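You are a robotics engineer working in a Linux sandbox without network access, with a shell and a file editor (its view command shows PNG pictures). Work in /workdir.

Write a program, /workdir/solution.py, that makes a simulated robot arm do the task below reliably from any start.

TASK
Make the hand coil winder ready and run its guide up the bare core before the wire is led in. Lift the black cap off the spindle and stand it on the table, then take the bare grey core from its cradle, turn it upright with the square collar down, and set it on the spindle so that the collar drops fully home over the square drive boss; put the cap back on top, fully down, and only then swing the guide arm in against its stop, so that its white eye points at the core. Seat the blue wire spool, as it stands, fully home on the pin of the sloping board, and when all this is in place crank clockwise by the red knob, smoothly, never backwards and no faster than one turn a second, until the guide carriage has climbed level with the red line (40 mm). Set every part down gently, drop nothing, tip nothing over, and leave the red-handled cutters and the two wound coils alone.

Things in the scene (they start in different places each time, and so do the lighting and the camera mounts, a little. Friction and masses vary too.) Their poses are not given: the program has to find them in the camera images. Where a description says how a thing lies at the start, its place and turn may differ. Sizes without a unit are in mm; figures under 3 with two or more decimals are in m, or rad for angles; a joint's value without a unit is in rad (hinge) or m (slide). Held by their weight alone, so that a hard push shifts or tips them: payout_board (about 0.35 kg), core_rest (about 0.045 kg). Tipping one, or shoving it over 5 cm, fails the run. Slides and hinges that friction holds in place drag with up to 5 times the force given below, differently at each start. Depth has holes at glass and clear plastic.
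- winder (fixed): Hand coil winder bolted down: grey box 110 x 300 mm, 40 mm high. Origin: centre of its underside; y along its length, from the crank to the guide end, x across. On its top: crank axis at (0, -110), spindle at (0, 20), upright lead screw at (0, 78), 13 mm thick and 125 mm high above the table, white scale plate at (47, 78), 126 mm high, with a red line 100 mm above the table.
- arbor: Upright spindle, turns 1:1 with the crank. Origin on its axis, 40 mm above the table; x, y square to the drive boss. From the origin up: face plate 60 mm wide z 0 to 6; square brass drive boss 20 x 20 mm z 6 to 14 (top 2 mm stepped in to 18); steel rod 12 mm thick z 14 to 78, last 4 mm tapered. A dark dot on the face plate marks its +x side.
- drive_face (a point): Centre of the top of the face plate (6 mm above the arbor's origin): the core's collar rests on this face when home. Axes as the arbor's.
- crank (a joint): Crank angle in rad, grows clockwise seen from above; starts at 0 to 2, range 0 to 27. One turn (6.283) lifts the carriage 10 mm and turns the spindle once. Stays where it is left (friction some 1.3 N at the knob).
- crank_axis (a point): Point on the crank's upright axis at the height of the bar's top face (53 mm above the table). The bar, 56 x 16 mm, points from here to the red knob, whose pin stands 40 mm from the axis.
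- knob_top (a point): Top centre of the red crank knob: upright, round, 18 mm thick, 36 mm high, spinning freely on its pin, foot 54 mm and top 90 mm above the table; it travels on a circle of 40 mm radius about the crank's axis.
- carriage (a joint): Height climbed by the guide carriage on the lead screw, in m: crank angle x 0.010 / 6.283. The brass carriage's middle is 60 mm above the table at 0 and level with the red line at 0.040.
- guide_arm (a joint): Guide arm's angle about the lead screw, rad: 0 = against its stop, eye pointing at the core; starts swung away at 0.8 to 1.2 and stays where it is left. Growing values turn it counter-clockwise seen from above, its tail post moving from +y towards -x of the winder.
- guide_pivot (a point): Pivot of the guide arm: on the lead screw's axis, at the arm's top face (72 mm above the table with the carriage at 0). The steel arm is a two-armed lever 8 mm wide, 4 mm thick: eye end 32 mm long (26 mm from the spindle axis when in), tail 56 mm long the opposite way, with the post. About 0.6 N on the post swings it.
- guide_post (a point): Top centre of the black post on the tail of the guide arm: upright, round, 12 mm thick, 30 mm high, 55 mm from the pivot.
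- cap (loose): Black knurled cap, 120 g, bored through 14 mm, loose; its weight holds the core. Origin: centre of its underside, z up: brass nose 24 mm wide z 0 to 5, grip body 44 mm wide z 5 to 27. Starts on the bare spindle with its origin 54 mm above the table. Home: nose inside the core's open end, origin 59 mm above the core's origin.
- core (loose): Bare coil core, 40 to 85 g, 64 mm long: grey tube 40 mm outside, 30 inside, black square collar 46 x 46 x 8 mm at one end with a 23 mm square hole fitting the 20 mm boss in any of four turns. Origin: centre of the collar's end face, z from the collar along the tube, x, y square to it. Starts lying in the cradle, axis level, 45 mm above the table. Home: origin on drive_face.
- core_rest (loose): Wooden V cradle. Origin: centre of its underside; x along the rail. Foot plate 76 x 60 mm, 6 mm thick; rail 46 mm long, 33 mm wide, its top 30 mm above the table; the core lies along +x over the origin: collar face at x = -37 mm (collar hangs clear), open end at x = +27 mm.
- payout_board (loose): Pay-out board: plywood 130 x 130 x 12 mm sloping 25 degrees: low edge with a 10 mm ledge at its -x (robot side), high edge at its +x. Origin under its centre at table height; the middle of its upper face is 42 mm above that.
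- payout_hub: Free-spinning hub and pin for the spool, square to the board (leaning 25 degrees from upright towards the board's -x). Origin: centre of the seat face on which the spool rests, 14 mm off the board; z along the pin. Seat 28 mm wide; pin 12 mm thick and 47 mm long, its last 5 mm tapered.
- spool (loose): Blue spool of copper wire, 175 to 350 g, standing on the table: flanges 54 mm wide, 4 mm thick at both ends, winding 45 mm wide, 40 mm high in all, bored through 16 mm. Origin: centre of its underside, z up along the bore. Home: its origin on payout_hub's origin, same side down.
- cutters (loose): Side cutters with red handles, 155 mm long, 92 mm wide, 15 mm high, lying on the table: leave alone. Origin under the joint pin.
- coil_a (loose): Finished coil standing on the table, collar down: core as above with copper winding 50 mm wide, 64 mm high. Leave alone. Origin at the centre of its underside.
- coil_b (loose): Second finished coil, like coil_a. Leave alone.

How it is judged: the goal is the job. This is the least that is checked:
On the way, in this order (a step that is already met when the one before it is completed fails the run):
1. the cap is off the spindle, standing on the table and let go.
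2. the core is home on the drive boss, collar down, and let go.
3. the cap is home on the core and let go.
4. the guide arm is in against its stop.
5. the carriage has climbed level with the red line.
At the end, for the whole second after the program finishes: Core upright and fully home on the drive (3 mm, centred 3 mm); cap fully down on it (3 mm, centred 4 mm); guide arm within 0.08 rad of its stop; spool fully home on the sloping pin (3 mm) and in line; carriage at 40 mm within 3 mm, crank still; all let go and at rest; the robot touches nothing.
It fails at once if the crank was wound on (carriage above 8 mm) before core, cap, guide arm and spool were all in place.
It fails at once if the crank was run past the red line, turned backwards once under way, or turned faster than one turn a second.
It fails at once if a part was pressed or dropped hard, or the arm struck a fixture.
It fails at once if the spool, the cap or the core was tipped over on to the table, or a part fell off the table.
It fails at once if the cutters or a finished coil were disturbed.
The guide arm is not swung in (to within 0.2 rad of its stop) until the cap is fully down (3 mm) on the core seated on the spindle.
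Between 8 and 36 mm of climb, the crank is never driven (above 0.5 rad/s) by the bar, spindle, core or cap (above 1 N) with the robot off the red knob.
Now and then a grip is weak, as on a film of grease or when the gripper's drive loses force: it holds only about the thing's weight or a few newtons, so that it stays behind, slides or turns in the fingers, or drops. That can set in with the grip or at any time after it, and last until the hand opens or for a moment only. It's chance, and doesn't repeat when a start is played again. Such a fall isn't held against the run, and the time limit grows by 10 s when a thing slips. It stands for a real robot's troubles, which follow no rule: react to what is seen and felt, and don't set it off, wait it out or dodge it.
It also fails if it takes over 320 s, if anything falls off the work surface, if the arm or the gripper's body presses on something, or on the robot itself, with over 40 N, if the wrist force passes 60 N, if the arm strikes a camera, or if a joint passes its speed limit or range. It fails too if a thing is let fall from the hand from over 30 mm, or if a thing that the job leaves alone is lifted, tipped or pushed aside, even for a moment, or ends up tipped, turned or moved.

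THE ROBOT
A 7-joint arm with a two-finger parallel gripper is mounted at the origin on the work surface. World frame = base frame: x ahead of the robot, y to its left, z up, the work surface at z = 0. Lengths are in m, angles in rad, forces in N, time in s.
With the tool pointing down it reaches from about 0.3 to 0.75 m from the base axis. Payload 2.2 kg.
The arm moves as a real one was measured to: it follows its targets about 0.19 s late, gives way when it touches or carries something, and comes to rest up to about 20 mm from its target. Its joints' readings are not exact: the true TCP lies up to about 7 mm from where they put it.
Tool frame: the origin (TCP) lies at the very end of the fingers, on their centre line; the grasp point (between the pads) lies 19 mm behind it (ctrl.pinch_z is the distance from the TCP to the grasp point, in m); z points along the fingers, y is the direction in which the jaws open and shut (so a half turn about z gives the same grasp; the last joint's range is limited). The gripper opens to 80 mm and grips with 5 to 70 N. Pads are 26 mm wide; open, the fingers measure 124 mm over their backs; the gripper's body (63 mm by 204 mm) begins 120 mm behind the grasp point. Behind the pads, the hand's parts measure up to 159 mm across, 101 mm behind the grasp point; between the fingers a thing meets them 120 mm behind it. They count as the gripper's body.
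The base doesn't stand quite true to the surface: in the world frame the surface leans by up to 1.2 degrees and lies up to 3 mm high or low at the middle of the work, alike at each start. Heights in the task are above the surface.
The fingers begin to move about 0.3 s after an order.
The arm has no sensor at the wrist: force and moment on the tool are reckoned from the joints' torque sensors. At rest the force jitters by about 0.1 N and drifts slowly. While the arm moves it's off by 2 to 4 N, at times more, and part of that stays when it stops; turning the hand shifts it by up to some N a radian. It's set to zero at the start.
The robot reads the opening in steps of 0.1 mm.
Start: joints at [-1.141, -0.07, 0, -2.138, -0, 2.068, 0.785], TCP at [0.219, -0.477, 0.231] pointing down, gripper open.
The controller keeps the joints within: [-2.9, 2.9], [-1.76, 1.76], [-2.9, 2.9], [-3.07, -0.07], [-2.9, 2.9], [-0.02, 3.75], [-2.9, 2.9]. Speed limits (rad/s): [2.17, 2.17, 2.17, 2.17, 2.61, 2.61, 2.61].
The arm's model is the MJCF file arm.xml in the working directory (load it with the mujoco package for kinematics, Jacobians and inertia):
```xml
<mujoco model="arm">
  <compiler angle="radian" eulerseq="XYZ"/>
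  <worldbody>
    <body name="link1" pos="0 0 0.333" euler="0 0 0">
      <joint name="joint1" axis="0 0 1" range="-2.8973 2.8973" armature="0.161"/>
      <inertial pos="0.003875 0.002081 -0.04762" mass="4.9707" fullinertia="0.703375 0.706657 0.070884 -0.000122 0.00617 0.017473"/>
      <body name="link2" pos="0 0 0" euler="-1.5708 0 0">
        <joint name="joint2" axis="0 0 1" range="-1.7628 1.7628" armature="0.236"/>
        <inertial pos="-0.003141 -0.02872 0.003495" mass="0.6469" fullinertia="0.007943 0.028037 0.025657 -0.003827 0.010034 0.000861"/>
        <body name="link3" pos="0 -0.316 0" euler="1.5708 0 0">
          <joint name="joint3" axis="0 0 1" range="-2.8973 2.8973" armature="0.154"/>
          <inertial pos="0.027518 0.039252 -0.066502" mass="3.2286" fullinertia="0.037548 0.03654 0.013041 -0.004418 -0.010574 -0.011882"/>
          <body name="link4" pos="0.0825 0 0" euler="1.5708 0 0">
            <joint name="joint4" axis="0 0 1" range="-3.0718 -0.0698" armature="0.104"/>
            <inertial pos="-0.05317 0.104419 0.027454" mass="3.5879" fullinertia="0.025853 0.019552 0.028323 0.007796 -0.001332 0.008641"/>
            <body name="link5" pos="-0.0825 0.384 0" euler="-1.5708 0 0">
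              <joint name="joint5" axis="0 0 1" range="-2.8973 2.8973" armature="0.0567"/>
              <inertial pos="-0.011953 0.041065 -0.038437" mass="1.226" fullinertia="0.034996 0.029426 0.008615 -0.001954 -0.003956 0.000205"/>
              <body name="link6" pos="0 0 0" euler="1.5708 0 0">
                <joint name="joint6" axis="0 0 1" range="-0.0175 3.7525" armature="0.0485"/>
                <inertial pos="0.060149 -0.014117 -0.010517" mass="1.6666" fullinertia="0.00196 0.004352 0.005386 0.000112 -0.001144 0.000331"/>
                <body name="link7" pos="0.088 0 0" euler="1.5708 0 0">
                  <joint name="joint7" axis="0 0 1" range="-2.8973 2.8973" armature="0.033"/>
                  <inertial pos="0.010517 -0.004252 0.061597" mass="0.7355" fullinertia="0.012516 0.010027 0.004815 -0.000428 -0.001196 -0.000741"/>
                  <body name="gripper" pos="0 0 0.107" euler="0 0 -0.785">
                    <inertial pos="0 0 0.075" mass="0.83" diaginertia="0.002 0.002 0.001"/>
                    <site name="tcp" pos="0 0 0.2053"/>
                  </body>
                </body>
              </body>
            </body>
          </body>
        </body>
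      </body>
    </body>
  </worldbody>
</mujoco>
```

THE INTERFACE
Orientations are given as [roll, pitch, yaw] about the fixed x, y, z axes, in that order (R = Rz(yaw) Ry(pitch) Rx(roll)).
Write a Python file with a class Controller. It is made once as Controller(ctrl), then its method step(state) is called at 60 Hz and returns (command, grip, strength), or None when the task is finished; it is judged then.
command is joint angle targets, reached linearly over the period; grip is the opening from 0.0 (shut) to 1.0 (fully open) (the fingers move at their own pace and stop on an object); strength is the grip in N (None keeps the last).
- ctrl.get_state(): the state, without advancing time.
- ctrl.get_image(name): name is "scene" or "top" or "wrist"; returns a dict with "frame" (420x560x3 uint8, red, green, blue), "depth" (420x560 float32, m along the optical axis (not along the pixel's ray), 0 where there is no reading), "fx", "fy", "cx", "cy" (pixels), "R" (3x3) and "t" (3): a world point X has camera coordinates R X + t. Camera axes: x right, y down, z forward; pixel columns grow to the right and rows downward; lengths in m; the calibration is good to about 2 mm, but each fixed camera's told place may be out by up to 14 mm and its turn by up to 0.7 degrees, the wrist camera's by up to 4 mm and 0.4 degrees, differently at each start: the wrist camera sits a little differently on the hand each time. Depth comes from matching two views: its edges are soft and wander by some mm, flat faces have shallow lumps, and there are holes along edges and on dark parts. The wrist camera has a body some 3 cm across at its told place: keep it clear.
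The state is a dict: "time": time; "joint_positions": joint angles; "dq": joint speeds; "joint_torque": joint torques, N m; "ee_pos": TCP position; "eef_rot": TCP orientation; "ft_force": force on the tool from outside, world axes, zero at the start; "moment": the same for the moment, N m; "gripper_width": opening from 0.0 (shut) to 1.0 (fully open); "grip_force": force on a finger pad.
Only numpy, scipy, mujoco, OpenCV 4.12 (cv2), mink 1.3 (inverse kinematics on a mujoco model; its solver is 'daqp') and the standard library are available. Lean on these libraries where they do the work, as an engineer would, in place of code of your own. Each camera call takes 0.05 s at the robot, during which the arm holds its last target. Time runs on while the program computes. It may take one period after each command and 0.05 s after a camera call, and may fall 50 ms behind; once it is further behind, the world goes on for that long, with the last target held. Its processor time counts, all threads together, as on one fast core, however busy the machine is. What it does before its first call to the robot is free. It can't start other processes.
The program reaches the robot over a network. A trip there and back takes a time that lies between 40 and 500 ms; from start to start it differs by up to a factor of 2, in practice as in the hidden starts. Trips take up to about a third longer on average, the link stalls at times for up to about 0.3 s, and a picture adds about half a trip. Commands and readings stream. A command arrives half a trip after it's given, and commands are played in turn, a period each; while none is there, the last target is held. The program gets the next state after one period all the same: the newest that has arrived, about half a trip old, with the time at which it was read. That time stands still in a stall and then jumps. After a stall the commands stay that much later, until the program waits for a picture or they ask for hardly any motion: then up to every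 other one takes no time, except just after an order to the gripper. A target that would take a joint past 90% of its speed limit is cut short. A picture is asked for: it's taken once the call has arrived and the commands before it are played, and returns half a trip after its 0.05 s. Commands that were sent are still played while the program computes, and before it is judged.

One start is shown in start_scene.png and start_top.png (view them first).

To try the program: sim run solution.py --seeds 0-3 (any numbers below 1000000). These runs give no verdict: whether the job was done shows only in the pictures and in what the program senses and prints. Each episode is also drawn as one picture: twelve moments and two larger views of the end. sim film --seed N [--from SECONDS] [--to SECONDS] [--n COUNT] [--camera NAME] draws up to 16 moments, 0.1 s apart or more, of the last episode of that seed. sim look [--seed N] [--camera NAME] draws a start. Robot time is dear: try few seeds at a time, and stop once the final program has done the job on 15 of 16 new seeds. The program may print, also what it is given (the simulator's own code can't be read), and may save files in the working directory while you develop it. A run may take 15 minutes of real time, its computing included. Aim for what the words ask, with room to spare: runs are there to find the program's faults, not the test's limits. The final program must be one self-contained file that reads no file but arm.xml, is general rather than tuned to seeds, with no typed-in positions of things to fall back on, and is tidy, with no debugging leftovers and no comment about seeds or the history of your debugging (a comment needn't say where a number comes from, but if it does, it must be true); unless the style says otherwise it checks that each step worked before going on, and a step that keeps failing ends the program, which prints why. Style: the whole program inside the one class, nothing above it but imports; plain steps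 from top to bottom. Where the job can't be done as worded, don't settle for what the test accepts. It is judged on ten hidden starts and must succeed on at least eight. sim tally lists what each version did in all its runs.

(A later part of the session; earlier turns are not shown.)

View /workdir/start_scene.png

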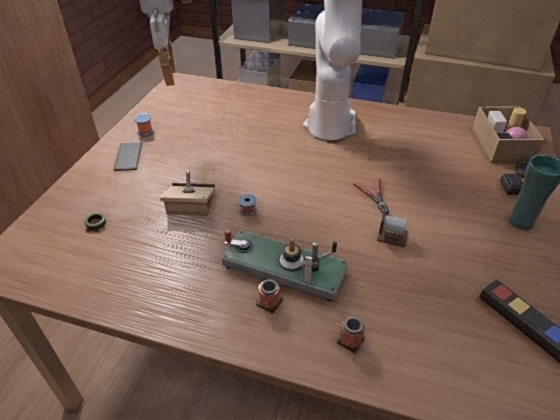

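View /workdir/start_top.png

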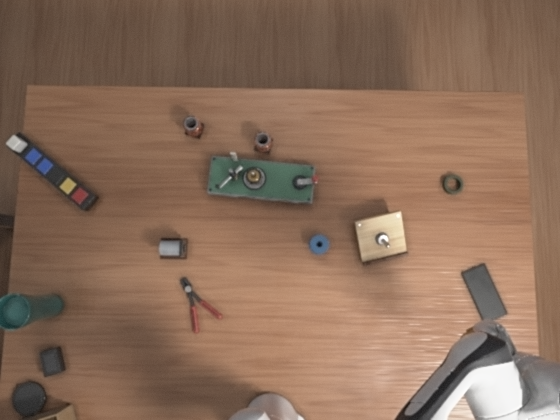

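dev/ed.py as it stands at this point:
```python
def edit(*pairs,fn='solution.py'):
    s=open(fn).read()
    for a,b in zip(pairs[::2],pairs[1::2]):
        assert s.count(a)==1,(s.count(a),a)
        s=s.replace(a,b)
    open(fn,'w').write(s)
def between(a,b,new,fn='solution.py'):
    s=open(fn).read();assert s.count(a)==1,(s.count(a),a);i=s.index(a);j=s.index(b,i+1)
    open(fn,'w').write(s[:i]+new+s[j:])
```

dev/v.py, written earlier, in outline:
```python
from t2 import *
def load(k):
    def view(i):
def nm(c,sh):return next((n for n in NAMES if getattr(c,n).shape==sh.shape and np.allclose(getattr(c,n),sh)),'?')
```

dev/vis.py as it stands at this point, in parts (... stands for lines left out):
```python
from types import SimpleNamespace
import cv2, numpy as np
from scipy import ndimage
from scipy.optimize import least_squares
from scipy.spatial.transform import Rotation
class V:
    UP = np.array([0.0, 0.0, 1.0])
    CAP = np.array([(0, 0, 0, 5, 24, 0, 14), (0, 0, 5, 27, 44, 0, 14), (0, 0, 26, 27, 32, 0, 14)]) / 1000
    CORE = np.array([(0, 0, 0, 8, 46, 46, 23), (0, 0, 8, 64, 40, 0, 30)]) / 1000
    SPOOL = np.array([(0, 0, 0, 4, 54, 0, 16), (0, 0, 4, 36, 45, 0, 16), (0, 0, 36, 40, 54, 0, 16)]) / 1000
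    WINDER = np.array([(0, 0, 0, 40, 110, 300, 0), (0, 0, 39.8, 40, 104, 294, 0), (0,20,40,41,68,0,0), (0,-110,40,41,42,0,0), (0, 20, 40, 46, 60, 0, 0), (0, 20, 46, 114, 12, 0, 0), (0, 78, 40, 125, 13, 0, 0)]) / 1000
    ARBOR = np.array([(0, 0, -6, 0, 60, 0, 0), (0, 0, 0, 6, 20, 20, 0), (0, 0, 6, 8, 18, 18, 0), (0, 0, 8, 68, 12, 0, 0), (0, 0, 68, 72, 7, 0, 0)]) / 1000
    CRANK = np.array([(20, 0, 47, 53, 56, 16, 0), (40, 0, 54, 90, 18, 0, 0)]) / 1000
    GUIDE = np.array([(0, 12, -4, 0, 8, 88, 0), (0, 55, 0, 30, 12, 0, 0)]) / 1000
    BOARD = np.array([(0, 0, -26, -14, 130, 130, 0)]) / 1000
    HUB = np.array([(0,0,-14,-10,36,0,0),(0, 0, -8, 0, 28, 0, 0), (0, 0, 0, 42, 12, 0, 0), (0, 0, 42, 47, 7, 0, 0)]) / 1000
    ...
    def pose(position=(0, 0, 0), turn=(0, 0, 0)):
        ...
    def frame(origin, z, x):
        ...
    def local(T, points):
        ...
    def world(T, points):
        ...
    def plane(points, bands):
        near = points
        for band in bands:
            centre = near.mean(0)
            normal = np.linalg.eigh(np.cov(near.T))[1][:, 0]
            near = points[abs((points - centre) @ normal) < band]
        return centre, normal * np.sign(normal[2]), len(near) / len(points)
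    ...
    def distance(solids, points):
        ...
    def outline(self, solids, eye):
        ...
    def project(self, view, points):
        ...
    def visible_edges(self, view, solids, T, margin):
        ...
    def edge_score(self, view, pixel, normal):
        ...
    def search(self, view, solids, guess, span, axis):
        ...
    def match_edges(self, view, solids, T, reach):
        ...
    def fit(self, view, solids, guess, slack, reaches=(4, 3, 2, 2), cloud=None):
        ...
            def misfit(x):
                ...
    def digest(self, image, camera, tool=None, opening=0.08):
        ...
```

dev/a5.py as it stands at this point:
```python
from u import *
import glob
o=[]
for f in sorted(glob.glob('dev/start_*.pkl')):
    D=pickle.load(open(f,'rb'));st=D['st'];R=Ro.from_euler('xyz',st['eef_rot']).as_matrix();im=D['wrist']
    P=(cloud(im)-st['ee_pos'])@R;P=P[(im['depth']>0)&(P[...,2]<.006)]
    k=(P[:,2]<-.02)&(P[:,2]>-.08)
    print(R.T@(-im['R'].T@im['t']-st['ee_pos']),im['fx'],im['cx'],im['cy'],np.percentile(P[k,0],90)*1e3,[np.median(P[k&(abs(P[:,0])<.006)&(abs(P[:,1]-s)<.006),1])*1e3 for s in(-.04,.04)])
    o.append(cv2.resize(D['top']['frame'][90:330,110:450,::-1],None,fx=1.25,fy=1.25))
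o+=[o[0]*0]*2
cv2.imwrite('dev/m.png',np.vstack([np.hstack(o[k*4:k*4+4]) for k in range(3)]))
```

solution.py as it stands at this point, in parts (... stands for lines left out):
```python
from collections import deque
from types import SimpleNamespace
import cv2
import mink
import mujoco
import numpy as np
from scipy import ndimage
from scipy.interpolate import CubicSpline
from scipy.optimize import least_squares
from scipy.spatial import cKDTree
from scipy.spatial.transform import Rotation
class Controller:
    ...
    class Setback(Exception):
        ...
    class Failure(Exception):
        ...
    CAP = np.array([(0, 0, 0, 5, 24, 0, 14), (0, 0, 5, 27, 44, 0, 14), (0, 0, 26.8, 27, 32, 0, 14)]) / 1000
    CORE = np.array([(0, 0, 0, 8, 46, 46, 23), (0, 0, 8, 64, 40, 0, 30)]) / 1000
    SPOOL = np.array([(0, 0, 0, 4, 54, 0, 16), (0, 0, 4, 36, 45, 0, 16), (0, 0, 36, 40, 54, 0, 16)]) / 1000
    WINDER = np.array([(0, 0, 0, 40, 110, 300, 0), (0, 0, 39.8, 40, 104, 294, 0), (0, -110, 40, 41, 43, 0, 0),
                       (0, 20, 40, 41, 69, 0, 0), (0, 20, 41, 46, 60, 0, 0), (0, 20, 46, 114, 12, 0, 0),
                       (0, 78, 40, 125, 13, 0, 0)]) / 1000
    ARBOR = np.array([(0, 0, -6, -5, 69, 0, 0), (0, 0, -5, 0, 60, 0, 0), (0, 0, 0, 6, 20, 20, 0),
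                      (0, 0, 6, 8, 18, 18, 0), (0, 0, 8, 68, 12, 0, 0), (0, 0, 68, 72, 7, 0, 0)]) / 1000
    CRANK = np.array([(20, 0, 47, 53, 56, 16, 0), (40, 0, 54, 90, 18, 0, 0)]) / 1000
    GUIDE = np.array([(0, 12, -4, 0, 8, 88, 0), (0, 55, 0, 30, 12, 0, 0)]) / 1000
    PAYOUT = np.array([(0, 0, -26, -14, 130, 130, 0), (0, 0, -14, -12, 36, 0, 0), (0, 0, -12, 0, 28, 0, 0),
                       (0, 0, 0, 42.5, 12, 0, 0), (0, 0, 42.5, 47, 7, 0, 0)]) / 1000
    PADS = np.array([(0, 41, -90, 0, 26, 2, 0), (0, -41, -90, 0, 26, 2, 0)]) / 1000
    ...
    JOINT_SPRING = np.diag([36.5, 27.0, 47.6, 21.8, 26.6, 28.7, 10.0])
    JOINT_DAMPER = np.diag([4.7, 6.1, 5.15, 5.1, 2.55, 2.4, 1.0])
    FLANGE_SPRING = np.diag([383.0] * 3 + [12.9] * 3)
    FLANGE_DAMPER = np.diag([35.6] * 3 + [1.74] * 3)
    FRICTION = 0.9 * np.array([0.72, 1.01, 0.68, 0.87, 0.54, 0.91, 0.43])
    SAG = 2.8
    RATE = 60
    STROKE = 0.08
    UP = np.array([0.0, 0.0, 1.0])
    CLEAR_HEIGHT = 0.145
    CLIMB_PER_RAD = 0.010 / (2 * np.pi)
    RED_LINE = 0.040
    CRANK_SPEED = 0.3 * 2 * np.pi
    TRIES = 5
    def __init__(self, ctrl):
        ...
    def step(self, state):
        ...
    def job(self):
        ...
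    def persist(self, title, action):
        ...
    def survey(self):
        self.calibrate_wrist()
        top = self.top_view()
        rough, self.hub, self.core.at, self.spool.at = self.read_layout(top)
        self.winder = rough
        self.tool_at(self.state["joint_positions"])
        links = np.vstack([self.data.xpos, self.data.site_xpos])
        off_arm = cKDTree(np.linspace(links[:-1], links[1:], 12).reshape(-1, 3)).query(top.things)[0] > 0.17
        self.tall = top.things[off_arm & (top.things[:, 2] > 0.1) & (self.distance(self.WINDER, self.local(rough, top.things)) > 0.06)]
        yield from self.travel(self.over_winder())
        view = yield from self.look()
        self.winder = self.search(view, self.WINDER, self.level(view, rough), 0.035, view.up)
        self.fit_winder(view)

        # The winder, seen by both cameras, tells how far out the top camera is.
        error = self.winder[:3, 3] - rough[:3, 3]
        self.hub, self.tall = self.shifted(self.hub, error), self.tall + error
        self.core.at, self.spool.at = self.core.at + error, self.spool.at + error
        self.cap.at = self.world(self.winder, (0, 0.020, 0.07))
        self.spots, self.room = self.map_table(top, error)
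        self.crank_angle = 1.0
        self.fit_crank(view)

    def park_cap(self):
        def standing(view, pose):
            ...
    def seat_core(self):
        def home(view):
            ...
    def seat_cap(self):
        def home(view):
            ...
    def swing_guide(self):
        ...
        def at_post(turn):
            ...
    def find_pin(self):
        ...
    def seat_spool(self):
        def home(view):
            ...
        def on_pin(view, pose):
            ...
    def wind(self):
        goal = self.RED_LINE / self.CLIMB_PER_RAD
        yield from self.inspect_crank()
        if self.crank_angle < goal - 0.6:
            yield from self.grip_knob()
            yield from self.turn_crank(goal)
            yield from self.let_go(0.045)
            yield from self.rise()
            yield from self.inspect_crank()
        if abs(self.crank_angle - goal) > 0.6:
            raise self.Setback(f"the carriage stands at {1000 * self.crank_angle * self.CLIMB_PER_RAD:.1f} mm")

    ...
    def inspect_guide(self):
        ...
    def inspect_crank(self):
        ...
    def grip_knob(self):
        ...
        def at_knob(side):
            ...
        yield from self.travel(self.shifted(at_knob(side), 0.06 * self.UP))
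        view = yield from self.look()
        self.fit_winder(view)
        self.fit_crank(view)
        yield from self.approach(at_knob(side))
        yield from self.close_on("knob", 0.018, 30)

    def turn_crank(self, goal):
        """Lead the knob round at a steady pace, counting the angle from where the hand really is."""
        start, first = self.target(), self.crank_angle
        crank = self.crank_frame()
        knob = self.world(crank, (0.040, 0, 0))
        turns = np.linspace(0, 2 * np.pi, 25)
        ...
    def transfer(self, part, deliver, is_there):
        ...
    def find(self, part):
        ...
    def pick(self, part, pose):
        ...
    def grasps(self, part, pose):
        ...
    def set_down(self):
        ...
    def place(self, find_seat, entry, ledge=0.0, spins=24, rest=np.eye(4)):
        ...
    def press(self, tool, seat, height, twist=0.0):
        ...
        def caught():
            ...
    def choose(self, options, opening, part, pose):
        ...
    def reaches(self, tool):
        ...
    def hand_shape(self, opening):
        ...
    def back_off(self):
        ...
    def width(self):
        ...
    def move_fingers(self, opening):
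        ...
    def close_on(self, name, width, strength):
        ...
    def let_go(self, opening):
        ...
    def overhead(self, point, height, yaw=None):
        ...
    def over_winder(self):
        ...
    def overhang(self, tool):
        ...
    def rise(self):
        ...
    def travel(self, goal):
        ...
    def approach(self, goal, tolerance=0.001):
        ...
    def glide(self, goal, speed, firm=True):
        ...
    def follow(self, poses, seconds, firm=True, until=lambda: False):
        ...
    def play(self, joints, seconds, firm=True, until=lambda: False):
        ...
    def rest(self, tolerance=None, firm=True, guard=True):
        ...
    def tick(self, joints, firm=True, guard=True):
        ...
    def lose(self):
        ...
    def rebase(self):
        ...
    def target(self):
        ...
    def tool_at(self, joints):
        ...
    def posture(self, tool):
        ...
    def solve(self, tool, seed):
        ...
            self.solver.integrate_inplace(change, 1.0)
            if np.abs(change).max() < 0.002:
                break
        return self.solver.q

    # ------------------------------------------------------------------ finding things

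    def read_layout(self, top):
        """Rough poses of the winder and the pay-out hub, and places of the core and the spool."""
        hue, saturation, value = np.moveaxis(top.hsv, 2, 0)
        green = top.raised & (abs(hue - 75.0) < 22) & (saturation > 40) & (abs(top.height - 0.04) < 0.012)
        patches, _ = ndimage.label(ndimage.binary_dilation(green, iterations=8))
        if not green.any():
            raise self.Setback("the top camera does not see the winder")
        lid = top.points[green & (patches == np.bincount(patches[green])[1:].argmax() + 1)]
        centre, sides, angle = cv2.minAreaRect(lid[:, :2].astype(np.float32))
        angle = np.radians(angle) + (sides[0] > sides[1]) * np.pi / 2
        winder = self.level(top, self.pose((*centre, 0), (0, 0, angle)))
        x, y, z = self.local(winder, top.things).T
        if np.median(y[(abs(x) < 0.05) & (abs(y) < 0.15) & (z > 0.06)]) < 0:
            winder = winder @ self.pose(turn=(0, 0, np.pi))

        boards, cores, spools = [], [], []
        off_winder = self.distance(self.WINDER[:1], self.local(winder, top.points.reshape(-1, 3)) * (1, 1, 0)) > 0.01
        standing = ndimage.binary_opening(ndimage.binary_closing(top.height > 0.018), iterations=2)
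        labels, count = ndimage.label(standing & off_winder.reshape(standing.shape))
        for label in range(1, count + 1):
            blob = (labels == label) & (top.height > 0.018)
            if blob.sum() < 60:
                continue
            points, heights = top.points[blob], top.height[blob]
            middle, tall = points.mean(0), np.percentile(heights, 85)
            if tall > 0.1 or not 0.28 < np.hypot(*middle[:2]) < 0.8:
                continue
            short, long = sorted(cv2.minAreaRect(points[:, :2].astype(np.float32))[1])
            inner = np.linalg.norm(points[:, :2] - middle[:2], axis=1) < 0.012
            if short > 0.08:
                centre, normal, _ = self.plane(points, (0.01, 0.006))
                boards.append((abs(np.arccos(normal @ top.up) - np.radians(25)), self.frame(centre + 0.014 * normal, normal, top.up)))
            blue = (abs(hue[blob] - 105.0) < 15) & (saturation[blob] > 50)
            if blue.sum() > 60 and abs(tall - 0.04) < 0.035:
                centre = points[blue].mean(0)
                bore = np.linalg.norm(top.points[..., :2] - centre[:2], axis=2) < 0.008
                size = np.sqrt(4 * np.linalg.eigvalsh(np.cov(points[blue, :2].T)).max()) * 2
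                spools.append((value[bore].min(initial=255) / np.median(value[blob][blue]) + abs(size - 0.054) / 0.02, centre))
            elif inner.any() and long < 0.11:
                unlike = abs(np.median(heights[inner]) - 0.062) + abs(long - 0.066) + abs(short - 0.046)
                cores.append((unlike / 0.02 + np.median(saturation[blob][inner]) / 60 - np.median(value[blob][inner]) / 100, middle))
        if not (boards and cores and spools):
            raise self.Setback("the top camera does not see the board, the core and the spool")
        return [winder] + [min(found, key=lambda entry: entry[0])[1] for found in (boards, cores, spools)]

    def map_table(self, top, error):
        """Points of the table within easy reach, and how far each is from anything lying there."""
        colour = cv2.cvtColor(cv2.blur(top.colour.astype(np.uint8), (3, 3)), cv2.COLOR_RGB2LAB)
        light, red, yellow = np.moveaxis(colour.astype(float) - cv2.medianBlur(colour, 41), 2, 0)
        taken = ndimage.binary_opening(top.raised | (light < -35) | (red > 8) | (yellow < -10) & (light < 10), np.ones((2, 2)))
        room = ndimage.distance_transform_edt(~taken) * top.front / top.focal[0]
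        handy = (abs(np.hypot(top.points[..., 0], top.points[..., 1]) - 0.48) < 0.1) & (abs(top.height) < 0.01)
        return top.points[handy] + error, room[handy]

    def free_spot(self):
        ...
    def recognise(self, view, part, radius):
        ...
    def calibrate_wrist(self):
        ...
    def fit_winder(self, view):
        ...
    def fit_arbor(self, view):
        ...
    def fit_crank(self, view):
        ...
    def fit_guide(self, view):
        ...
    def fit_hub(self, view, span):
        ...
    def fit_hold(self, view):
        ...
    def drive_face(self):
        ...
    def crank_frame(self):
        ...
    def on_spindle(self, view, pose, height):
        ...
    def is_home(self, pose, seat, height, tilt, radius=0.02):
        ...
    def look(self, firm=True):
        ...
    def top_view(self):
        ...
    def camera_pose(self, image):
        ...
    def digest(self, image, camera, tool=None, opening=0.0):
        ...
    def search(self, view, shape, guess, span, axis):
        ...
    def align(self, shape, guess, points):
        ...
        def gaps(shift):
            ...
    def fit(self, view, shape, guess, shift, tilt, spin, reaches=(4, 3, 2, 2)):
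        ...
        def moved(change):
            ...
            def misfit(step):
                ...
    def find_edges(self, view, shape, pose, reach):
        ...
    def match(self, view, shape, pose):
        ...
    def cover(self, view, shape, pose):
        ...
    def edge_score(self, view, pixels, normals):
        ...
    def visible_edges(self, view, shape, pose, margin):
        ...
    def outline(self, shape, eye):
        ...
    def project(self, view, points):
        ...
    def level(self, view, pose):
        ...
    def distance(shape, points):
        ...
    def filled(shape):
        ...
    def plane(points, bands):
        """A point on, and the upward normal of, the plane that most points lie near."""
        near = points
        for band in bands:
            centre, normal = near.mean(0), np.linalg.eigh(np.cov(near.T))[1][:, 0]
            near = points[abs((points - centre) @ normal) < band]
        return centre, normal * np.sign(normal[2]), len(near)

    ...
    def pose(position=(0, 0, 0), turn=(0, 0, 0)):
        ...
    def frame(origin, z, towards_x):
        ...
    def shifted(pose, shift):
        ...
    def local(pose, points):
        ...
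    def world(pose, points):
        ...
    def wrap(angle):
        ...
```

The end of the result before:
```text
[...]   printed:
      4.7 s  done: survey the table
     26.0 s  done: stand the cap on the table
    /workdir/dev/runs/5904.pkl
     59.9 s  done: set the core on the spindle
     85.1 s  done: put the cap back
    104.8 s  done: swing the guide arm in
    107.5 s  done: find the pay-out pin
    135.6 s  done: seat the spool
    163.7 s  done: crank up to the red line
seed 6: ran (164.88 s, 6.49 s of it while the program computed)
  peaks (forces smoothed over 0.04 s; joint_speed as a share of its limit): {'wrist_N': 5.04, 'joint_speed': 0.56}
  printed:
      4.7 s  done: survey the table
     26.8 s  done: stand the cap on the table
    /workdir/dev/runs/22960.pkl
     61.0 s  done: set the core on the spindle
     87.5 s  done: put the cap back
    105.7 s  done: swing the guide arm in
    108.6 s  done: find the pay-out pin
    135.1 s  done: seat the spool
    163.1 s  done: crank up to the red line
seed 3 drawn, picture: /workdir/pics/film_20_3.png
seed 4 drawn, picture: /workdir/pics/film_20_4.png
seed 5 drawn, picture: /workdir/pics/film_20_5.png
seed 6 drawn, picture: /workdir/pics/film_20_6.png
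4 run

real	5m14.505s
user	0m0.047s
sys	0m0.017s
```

```bash
cd /workdir; python dev/v.py 77309 p 68 78; python dev/v.py 77309 fi 119 127;  python dev/v.py 77309 t 60 100
```

View /workdir/dev/m.png

View /workdir/dev/m2.png

```text
25 119.6 WINDER fit_winder sc 0.66 [655.7 -68.6   4.6] [-0.023  0.019  1.   ] yaw 0.017 
25 119.6 GUIDE  fit_guide  sc 0.73 [653.2  10.7  75.5] [-0.023  0.019  1.   ] yaw 0.018 
26 124.7 PAYOUT fit_hub    sc 0.20 [ 22.8 560.3  67.9] [ 0.019 -0.043  0.999] yaw 1.875 
27 126.6 PAYOUT fit_hub    sc 0.14 [ 12.8 561.5  68. ] [ 0.022 -0.032  0.999] yaw 2.185 
14  61.3 CORE   transfer   sc 0.73 [649.5 -51.8  46.7] [-0.004  0.029  1.   ] yaw 2.650 
14  61.3 WINDER fit_winder sc 0.61 [650.6 -72.4   1.8] [-0.007  0.03   1.   ] yaw 0.023 
15  64.6 CAP    recognise  sc 0.76 [508.2  26.5   0.8] [-0.017  0.023  1.   ] yaw -0.015 
16  67.4 CAP    pick       sc 0.70 [507.5  27.8   0.5] [-0.019  0.011  1.   ] yaw -0.015 
17  76.2 CAP    recognise  sc 0.77 [509.3  32.9   0.6] [-0.024  0.021  0.999] yaw -0.004 
18  79.0 CAP    pick       sc 0.71 [508.4  34.4   0.5] [-0.024  0.008  1.   ] yaw -0.004 
19  86.1 CAP    fit_hold   sc 0.73 [504.6  35.1 147.3] [-0.027  0.012  1.   ] yaw -0.044 ('hand', array([-0. , -0.2,  6.8]), array([ 0.003, -0.003, -1.   ]))
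20  88.8 CAP    fit_hold   sc 0.75 [634.5 -71.6 138.1] [-0.003  0.034  0.999] yaw -0.009 ('hand', array([-0.1, -0.2,  6.7]), array([ 0.01 , -0.004, -1.   ]))
20  88.8 WINDER fit_winder sc 0.68 [655.9 -69.5   4.2] [-0.023  0.024  0.999] yaw 0.017 
21  96.7 CAP    fit_hold   sc 0.76 [653.5 -46.7 109. ] [-0.023  0.019  1.   ] yaw 0.145 ('hand', array([-0.1, -0.2,  6.6]), array([ 0.005, -0.004, -1.   ]))
22  99.6 CAP    transfer   sc 0.73 [654.2 -47.  109. ] [-0.027  0.009  1.   ] yaw 0.145 
22  99.6 WINDER fit_winder sc 0.67 [655.6 -70.3   4.4] [-0.024  0.024  0.999] yaw 0.016
```

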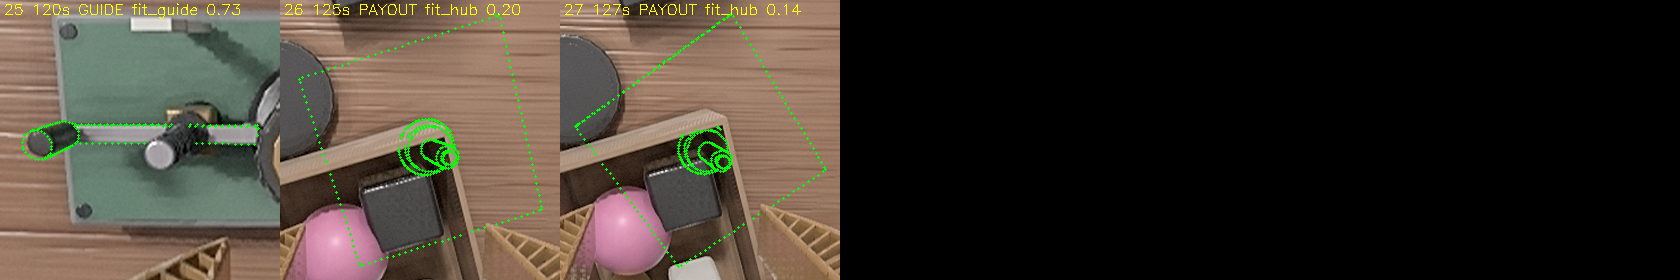

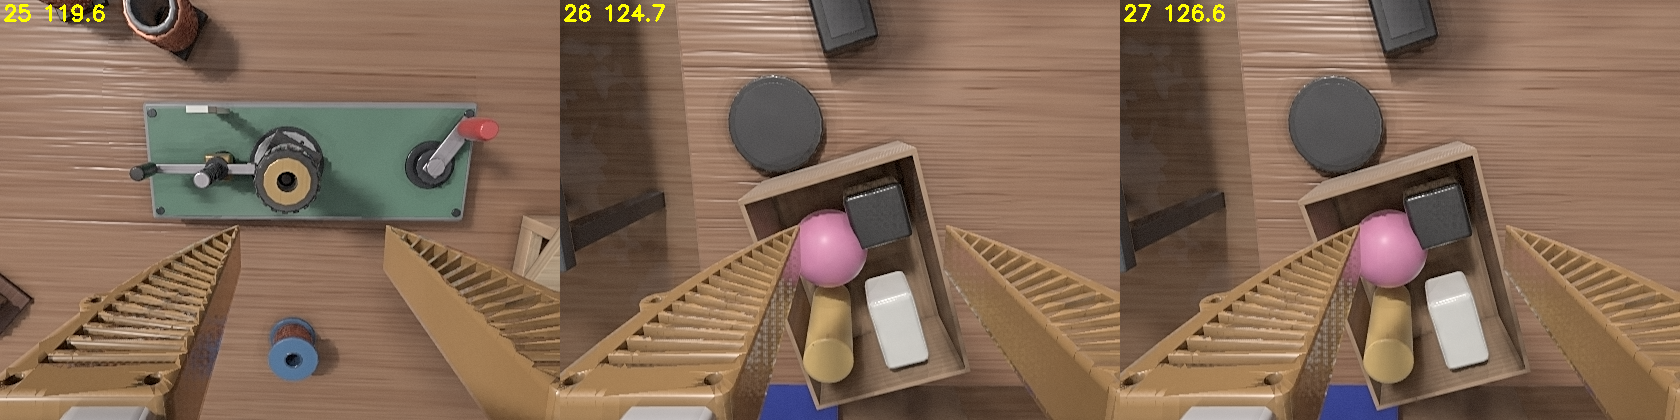

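```bash
cd /workdir; python dev/v.py 77309 p 68 75; cat > /tmp/e.py <<'E'
import sys;sys.path.insert(0,'dev')
from ed import *
between("    def read_layout(","    def map_table(",'''    def spot_winder(self, top):
        """The winder's rough pose: a green lid, with its taller fittings towards +y."""
        hue, saturation, _ = np.moveaxis(top.hsv, 2, 0)
        green = top.raised & (abs(hue - 75.0) < 22) & (saturation > 40) & (abs(top.height - 0.04) < 0.012)
        if green.sum() < 500:
            raise self.Setback("the top camera does not see the winder")
        patches, _ = ndimage.label(ndimage.binary_dilation(green, iterations=8))
        lid = top.points[green & (patches == np.bincount(patches[green]).argmax())]
        centre, sides, angle = cv2.minAreaRect(np.float32(lid[:, :2]))
        winder = self.level(top, self.pose((*centre, 0), (0, 0, np.radians(angle + 90 * (sides[0] > sides[1])))))
        x, y, z = self.local(winder, top.things).T
        backwards = np.median(y[(abs(x) < 0.05) & (abs(y) < 0.15) & (z > 0.06)]) < 0
        return winder @ self.pose(turn=(0, 0, np.pi * backwards))

    def spot_loose_things(self, top):
        """Among the heaps on the table, those most like the pay-out board, the core and the spool."""
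        hue, saturation, value = np.moveaxis(top.hsv, 2, 0)
        x, y, _ = np.moveaxis(self.local(self.winder, top.points), 2, 0)
        raised = (top.height > 0.014) & ((abs(x) > 0.067) | (abs(y) > 0.162))
        labels, count = ndimage.label(ndimage.binary_opening(ndimage.binary_closing(raised), iterations=3))
        boards, cores, spools = [], [], []
        for label in range(1, count + 1):
            heap = raised & (labels == label)
            points = top.points[heap]
            if len(points) < 60 or not 0.28 < np.hypot(*points[:, :2].mean(0)) < 0.8:
                continue
            short, long = np.sqrt(12 * np.linalg.eigvalsh(np.cov(points[:, :2].T)))
            middle, normal, flat = self.plane(points, (0.01, 0.006))
            unlike = abs(np.arccos(normal @ top.up) - 0.42) / 0.2 + (abs(short - 0.12) + abs(long - 0.135)) / 0.03 + 3 * (1 - flat)
            boards.append((unlike, self.frame(middle + 0.014 * normal, normal, top.up)))

            centre = points.mean(0)
            inner = np.linalg.norm(top.points[..., :2] - centre[:2], axis=2) < 0.012
            if (inner & heap).any():
                unlike = abs(np.median(top.height[inner]) - 0.06) + abs(short - 0.046) + abs(long - 0.066)
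                cores.append((unlike / 0.02 + np.median(saturation[inner]) / 60 - np.median(value[inner]) / 100, centre))

            blue = heap & (abs(hue - 105.0) < 15) & (saturation > 50)
            if blue.sum() > 60:
                centre = top.points[blue].mean(0)
                size = 4 * np.sqrt(np.linalg.eigvalsh(np.cov(top.points[blue][:, :2].T)).max())
                bore = value[np.linalg.norm(top.points[..., :2] - centre[:2], axis=2) < 0.008].min(initial=255)
                spools.append((bore / np.median(value[blue]) + abs(size - 0.054) / 0.02, centre))
        if not (boards and cores and spools):
            raise self.Setback("the top camera does not see the board, the core and the spool")
        self.dbg = boards, cores, spools
        return [min(found, key=lambda entry: entry[0])[1] for found in (boards, cores, spools)]

''')
edit("return centre, normal * np.sign(normal[2]), len(near)","return centre, normal * np.sign(normal[2]), len(near) / len(points)",
"A point on, and the upward normal of, the plane that most points lie near.","The plane that most points lie near: a point on it, its upward normal, their share.",
"""        rough, self.hub, self.core.at, self.spool.at = self.read_layout(top)
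        self.winder = rough
""","""        rough = self.winder = self.spot_winder(top)
        self.hub, self.core.at, self.spool.at = self.spot_loose_things(top)
""")
E
python /tmp/e.py; cat > dev/t3.py <<'E'
from v import *
tops=[pickle.load(open(f,'rb'))['top'] for f in sorted(glob.glob('dev/start_*.pkl'))]
for f in sorted(glob.glob('dev/runs/*.pkl')):
    im=pickle.load(open(f,'rb'))['ims'][1][1];tops.append(dict(im,depth=(im['depth']/2e4).astype('f4')))
for im in tops:
    c=Controller(Fake({'top':im}));top=c.top_view();c.winder=c.spot_winder(top);H,co,sp=c.spot_loose_things(top)
    print(np.round(c.winder[:2,3],2),round(np.arctan2(*c.winder[1::-1,0]),2),np.round(H[:2,3],2),np.round(co[:2],2),np.round(sp[:2],2),[[round(float(x),2) for x in sorted(e[0] for e in l)[:2]] for l in getattr(c,'dbg',[])])
E
python dev/t3.py
```

View /workdir/dev/pl.png

```text
[0.6  0.06] -0.13 [ 0.5  -0.28] [0.53 0.31] [ 0.42 -0.04] [[0.88, 6.85], [-0.74, 1.27], [0.48]]
[ 0.65 -0.08] 0.03 [ 0.54 -0.37] [0.47 0.28] [ 0.44 -0.07] [[1.12, 6.21], [-1.07, 1.64], [0.36]]
[0.61 0.08] 0.14 [ 0.45 -0.28] [0.43 0.36] [ 0.49 -0.07] [[1.16, 6.77], [-0.56, 0.86], [0.39]]
[ 0.6  -0.01] -0.13 [ 0.48 -0.25] [0.45 0.24] [ 0.43 -0.02] [[1.19, 6.77], [-0.93, 1.23], [0.44]]
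[0.63 0.02] -0.07 [ 0.43 -0.26] [0.43 0.37] [ 0.49 -0.13] [[1.14, 7.14], [-1.15, -0.0], [0.33]]
[0.66 0.03] -0.03 [ 0.45 -0.31] [0.42 0.34] [ 0.51 -0.17] [[1.21, 6.78], [-0.97, 1.4], [0.75]]
[ 0.65 -0.02] -0.07 [ 0.52 -0.27] [0.48 0.22] [ 0.41 -0.17] [[1.1, 6.62], [-1.56, 1.35], [0.36]]
[ 0.6 -0. ] 0.08 [ 0.46 -0.31] [0.48 0.24] [ 0.43 -0.11] [[1.48, 6.82], [-0.74, 1.52], [0.43]]
[0.66 0.  ] 0.08 [ 0.5 -0.3] [0.42 0.25] [ 0.48 -0.07] [[1.06, 4.71], [-1.12, 0.31], [0.36]]
[ 0.63 -0.02] -0.11 [ 0.45 -0.25] [0.48 0.32] [0.47 0.01] [[1.03, 6.3], [-1.05, 0.93], [0.72]]
[0.62 0.03] -0.16 [ 0.49 -0.26] [0.47 0.23] [ 0.43 -0.13] [[0.84, 6.8], [-0.6, 0.11], [0.35]]
[ 0.6  -0.01] -0.12 [ 0.48 -0.25] [0.45 0.24] [ 0.43 -0.02] [[1.35, 6.35], [-0.92, 1.05], [0.54]]
[0.66 0.03] -0.03 [ 0.45 -0.31] [0.42 0.34] [ 0.51 -0.17] [[1.12, 6.57], [-1.06, 1.63], [0.69]]
[0.61 0.08] 0.14 [ 0.45 -0.28] [0.42 0.36] [ 0.49 -0.07] [[1.21, 6.82], [-1.35, 0.82], [0.3]]
[0.6  0.06] -0.13 [ 0.5  -0.28] [0.53 0.31] [ 0.42 -0.04] [[0.93, 6.5], [-1.03, 1.32], [0.49]]
[0.63 0.02] -0.08 [ 0.43 -0.26] [0.43 0.37] [ 0.49 -0.12] [[1.03, 7.08], [-0.98, -0.03], [0.53]]
[ 0.65 -0.08] 0.02 [ 0.54 -0.37] [0.48 0.27] [ 0.44 -0.07] [[0.91, 6.75], [-1.46, 1.59], [0.41]]
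```

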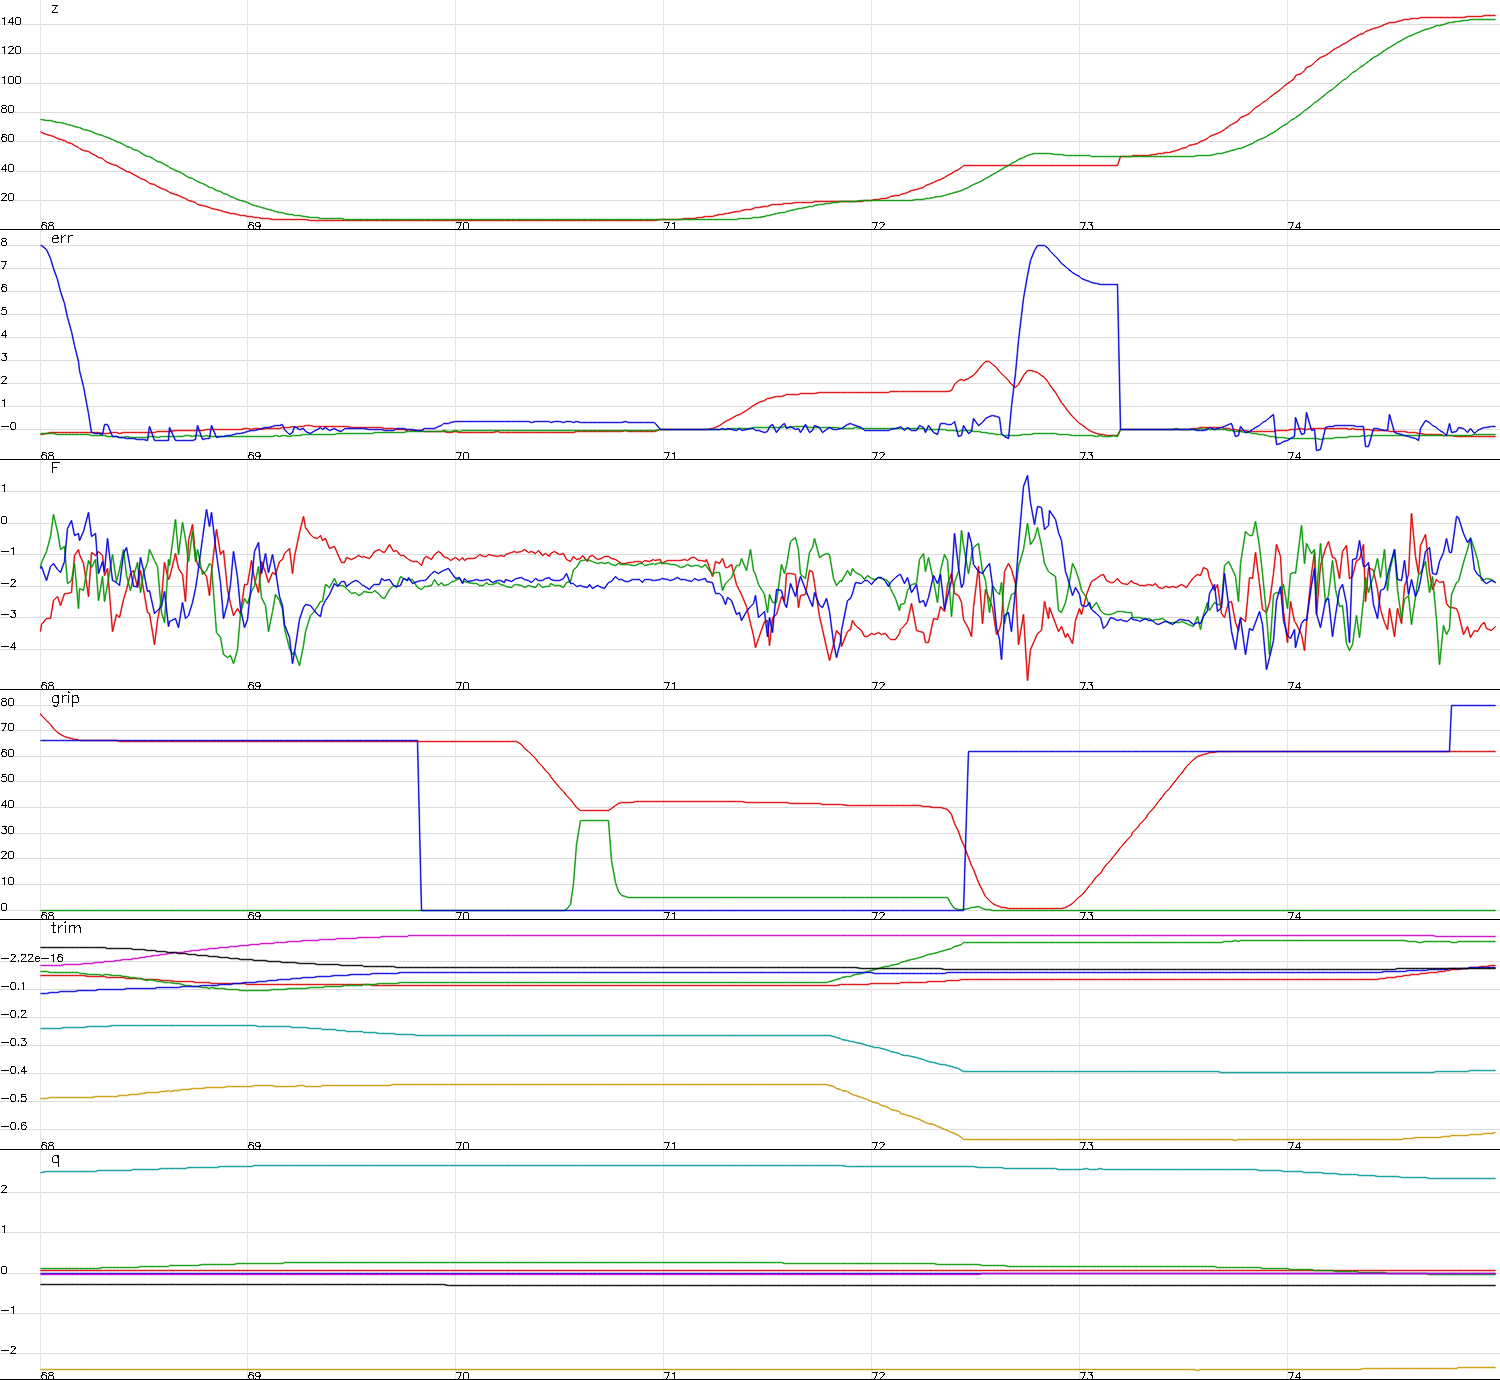

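```bash
cd /workdir; cat > dev/sum.py <<'E'
from v import *
import os
from scipy.spatial import cKDTree
for k in sys.argv[1:]:
    L,c,view=load(k);log=L['log'];g=lambda k:np.array([l[0][k] for l in log]);t=g('time');E=g('ee_pos');gf=g('grip_force');w=g('gripper_width')*80
    print('==',k,round(t[-1]))
    from scipy import ndimage
    lab,n=ndimage.label(np.array([l[3]==0 for l in log])&(gf>1))
    print(' grips',[(round(t[i[0]]),log[i[len(i)//2]][8],round(w[i[20:]].min(),1),round(gf[i[20:]].min(),1)) for i in (np.where(lab==j)[0] for j in range(1,n+1)) if len(i)>25].__repr__().replace('np.float64',''))
    top=view(1);cup=top.things[(top.things[:,1]>.5)&(top.things[:,2]>.1)&(top.things[:,0]>.2)&(top.things[:,0]<.5)];tr=cKDTree(cup);d=[]
    for q in g('joint_positions')[::10]:
        c.tool_at(q);x=np.vstack([c.data.xpos[4:9],c.data.site_xpos]);d.append(tr.query(np.linspace(x[:-1],x[1:],8))[0].min())
    F=list(fits(L,c).values());W=[f for f in F if nm(c,f[1])=='WINDER'];
    print(' cup',round(min(d)*1e3),'q margin',np.round(np.minimum(g('joint_positions')-c.model.jnt_range[:,0],c.model.jnt_range[:,1]-g('joint_positions')).min(),2),'min scores',{n:round(float(min(f[4] for f in F if nm(c,f[1])==n)),2) for n in NAMES if any(nm(c,f[1])==n for f in F)})
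    for f in F:
        w_=[x for x in W if x[0]==f[0]];n=nm(c,f[1])
        if f[5]=='transfer' and w_:print(' ',n,np.round(c.local(w_[0][3],f[3][:3,3])*1e3-(0,20,46+59*(n=='CAP')),1),end='')
        p_=[x for x in F if x[0]==f[0] and nm(c,x[1])=='PAYOUT']
        if f[5]=='transfer' and p_:print(' ',n,np.round(c.local(p_[0][3],f[3][:3,3])*1e3,1),end='')
        if n=='GUIDE':G=np.linalg.inv(w_[0][3])@f[3];print('  guide',round(np.arctan2(G[1,0],G[0,0]),3),round(G[2,3]*1e3-72,1),end='')
    print('\n  wiggles',sorted({round(t[i]/8)*8 for i,l in enumerate(log) if 'press/follow' in l[7]}))
    i=np.array([j for j,l in enumerate(log) if 'turn_crank' in l[7] or ('wind/let_go' in l[7])])
    if len(i):
        Wc=[f for f in W if L['ims'][f[0]][3]<i[0]][-1][3];p=c.local(Wc,E[i])-(0,-.11,0);a=-np.unwrap(np.arctan2(p[:,1],p[:,0]));tt,u=np.unique(t[i],return_index=True);T=np.arange(tt[0],tt[-1],.1);v=np.diff(np.interp(T,tt,a[u]))/.1
        print('  crank end',round(a[-1],2),'back',round((np.maximum.accumulate(a)-a).max(),3),'vmax',round(v.max(),2),'r',np.round(np.percentile(np.hypot(p[:,0],p[:,1]),[0,100])*1e3,1))
        S=globals().setdefault('S',[]);S.append((k,T[1:],v))
if 'S' in globals():plot(S[:6],'dev/pl.png',H=160)
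E
python dev/sum.py 1449 44060 20529 77309 51865 5904 22960; sim film --seed 5 --from 30 --to 48 --n 12
```

View /workdir/dev/pl.png

```text
== 1449 166
 grips [(14, 'cap', (40.7), (35.0)), (38, 'core', (37.2), (35.0)), (71, 'cap', (40.3), (17.8)), (163, None, (43.1), (37.5))]
 cup 222 q margin 0.53 min scores {'CAP': 0.73, 'CORE': 0.69, 'SPOOL': 0.64, 'WINDER': 0.56, 'ARBOR': 0.67, 'CRANK': 0.48, 'GUIDE': 0.81, 'PAYOUT': 0.8, 'PADS': 0.55}
  CORE [ 0.3 -1.1 -0.2]  CAP [-0.8  0.7  0.1]  guide 1.157 1.2  guide 0.003 1.0
  wiggles []
== 44060 170
 grips [(13, 'cap', (40.7), (35.0)), (37, 'core', (37.2), (35.0)), (69, 'cap', (40.8), (35.0)), (118, 'spool', (47.0), (55.0)), (150, None, (14.8), (30.0))]
 cup 136 q margin 0.61 min scores {'CAP': 0.68, 'CORE': 0.63, 'SPOOL': 0.53, 'WINDER': 0.56, 'ARBOR': 0.71, 'CRANK': 0.39, 'GUIDE': 0.77, 'PAYOUT': 0.7, 'PADS': 0.52}
  CORE [ 0.6 -1.4 -0.4]  CAP [0.4 1.1 0.1]  guide 1.021 -0.0  guide 0.008 -0.5  SPOOL [-2.6 -0.1 -0.1]  guide 0.005 -0.5  guide 0.006 39.5
  wiggles []
  crank end 25.12 back 0.001 vmax 1.98 r [37.9 42.7]
== 20529 168
 grips [(13, 'cap', (40.7), (35.0)), (37, 'core', (37.3), (15.7)), (69, 'cap', (39.1), (35.0)), (120, 'spool', (41.7), (55.0)), (149, None, (13.2), (30.0))]
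 cup 169 q margin 0.45 min scores {'CAP': 0.73, 'CORE': 0.69, 'SPOOL': 0.55, 'WINDER': 0.61, 'ARBOR': 0.67, 'CRANK': 0.45, 'GUIDE': 0.67, 'PAYOUT': 0.74, 'PADS': 0.56}
  CORE [-0.  -1.5 -0.2]  CAP [-0.8  0.9  0.5]  guide 1.036 1.5  guide -0.001 1.6  SPOOL [-2.5 -0.5  0.1]  guide -0.005 1.5  guide -0.014 39.6
  wiggles []
  crank end 25.11 back 0.001 vmax 1.93 r [38.7 41.8]
== 77309 132
 grips [(13, 'cap', (40.2), (18.5)), (37, 'core', (36.0), (35.0)), (71, 'cap', (37.2), (2.2)), (82, 'cap', (38.8), (35.0))]
 cup 168 q margin 0.46 min scores {'CAP': 0.7, 'CORE': 0.63, 'WINDER': 0.61, 'ARBOR': 0.73, 'CRANK': 0.44, 'GUIDE': 0.69, 'PAYOUT': 0.14, 'PADS': 0.58}
  CORE [-0.4 -0.7 -0.4]  CAP [1.3 0.8 0.2]  guide 1.094 0.5  guide 0.0 0.5
  wiggles []
== 51865 169
 grips [(13, 'cap', (38.9), (35.0)), (36, 'core', (36.0), (35.0)), (70, 'cap', (40.0), (23.5)), (121, 'spool', (41.9), (55.0)), (150, None, (13.4), (30.0))]
 cup 207 q margin 0.5 min scores {'CAP': 0.72, 'CORE': 0.67, 'SPOOL': 0.54, 'WINDER': 0.57, 'ARBOR': 0.75, 'CRANK': 0.38, 'GUIDE': 0.75, 'PAYOUT': 0.76, 'PADS': 0.59}
  CORE [ 0.6 -1.2 -0.5]  CAP [-0.4 -0.   0.1]  guide 1.068 1.2  guide 0.001 1.4  SPOOL [-3.5  0.1  0.1]  guide -0.002 1.4  guide -0.007 39.6
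  wiggles []
  crank end 25.12 back 0.001 vmax 1.93 r [37.5 42.7]
== 5904 163
 grips [(13, 'cap', (39.7), (21.7)), (37, 'core', (36.0), (35.0)), (69, 'cap', (39.2), (35.0)), (116, 'spool', (41.9), (54.9)), (145, None, (13.2), (30.0))]
 cup 101 q margin 0.31 min scores {'CAP': 0.73, 'CORE': 0.65, 'SPOOL': 0.57, 'WINDER': 0.54, 'ARBOR': 0.76, 'CRANK': 0.48, 'GUIDE': 0.75, 'PAYOUT': 0.72, 'PADS': 0.54}
  CORE [ 0.1 -1.2 -0.3]  CAP [0.7 0.7 0.4]  guide 0.925 2.4  guide -0.007 2.3  SPOOL [-3.  -0.3 -0. ]  guide -0.001 2.4  guide -0.003 39.8
  wiggles []
  crank end 25.13 back 0.001 vmax 1.93 r [38.9 40.9]
== 22960 163
 grips [(14, 'cap', (40.2), (35.0)), (37, 'core', (37.3), (35.0)), (70, 'cap', (40.5), (35.0)), (117, 'spool', (46.7), (55.0)), (145, None, (14.8), (30.0))]
 cup 109 q margin 0.62 min scores {'CAP': 0.73, 'CORE': 0.73, 'SPOOL': 0.59, 'WINDER': 0.54, 'ARBOR': 0.8, 'CRANK': 0.4, 'GUIDE': 0.7, 'PAYOUT': 0.74, 'PADS': 0.59}
  CORE [ 0.2 -1.2 -0.3]  CAP [1.1 0.3 0.1]  guide 0.901 2.5  guide -0.013 2.7  SPOOL [-2.4 -0.9 -0. ]  guide -0.011 2.7  guide -0.007 39.4
  wiggles []
  crank end 25.14 back 0.001 vmax 2.18 r [38.  41.8]
picture: /workdir/pics/part_1_5.png
```

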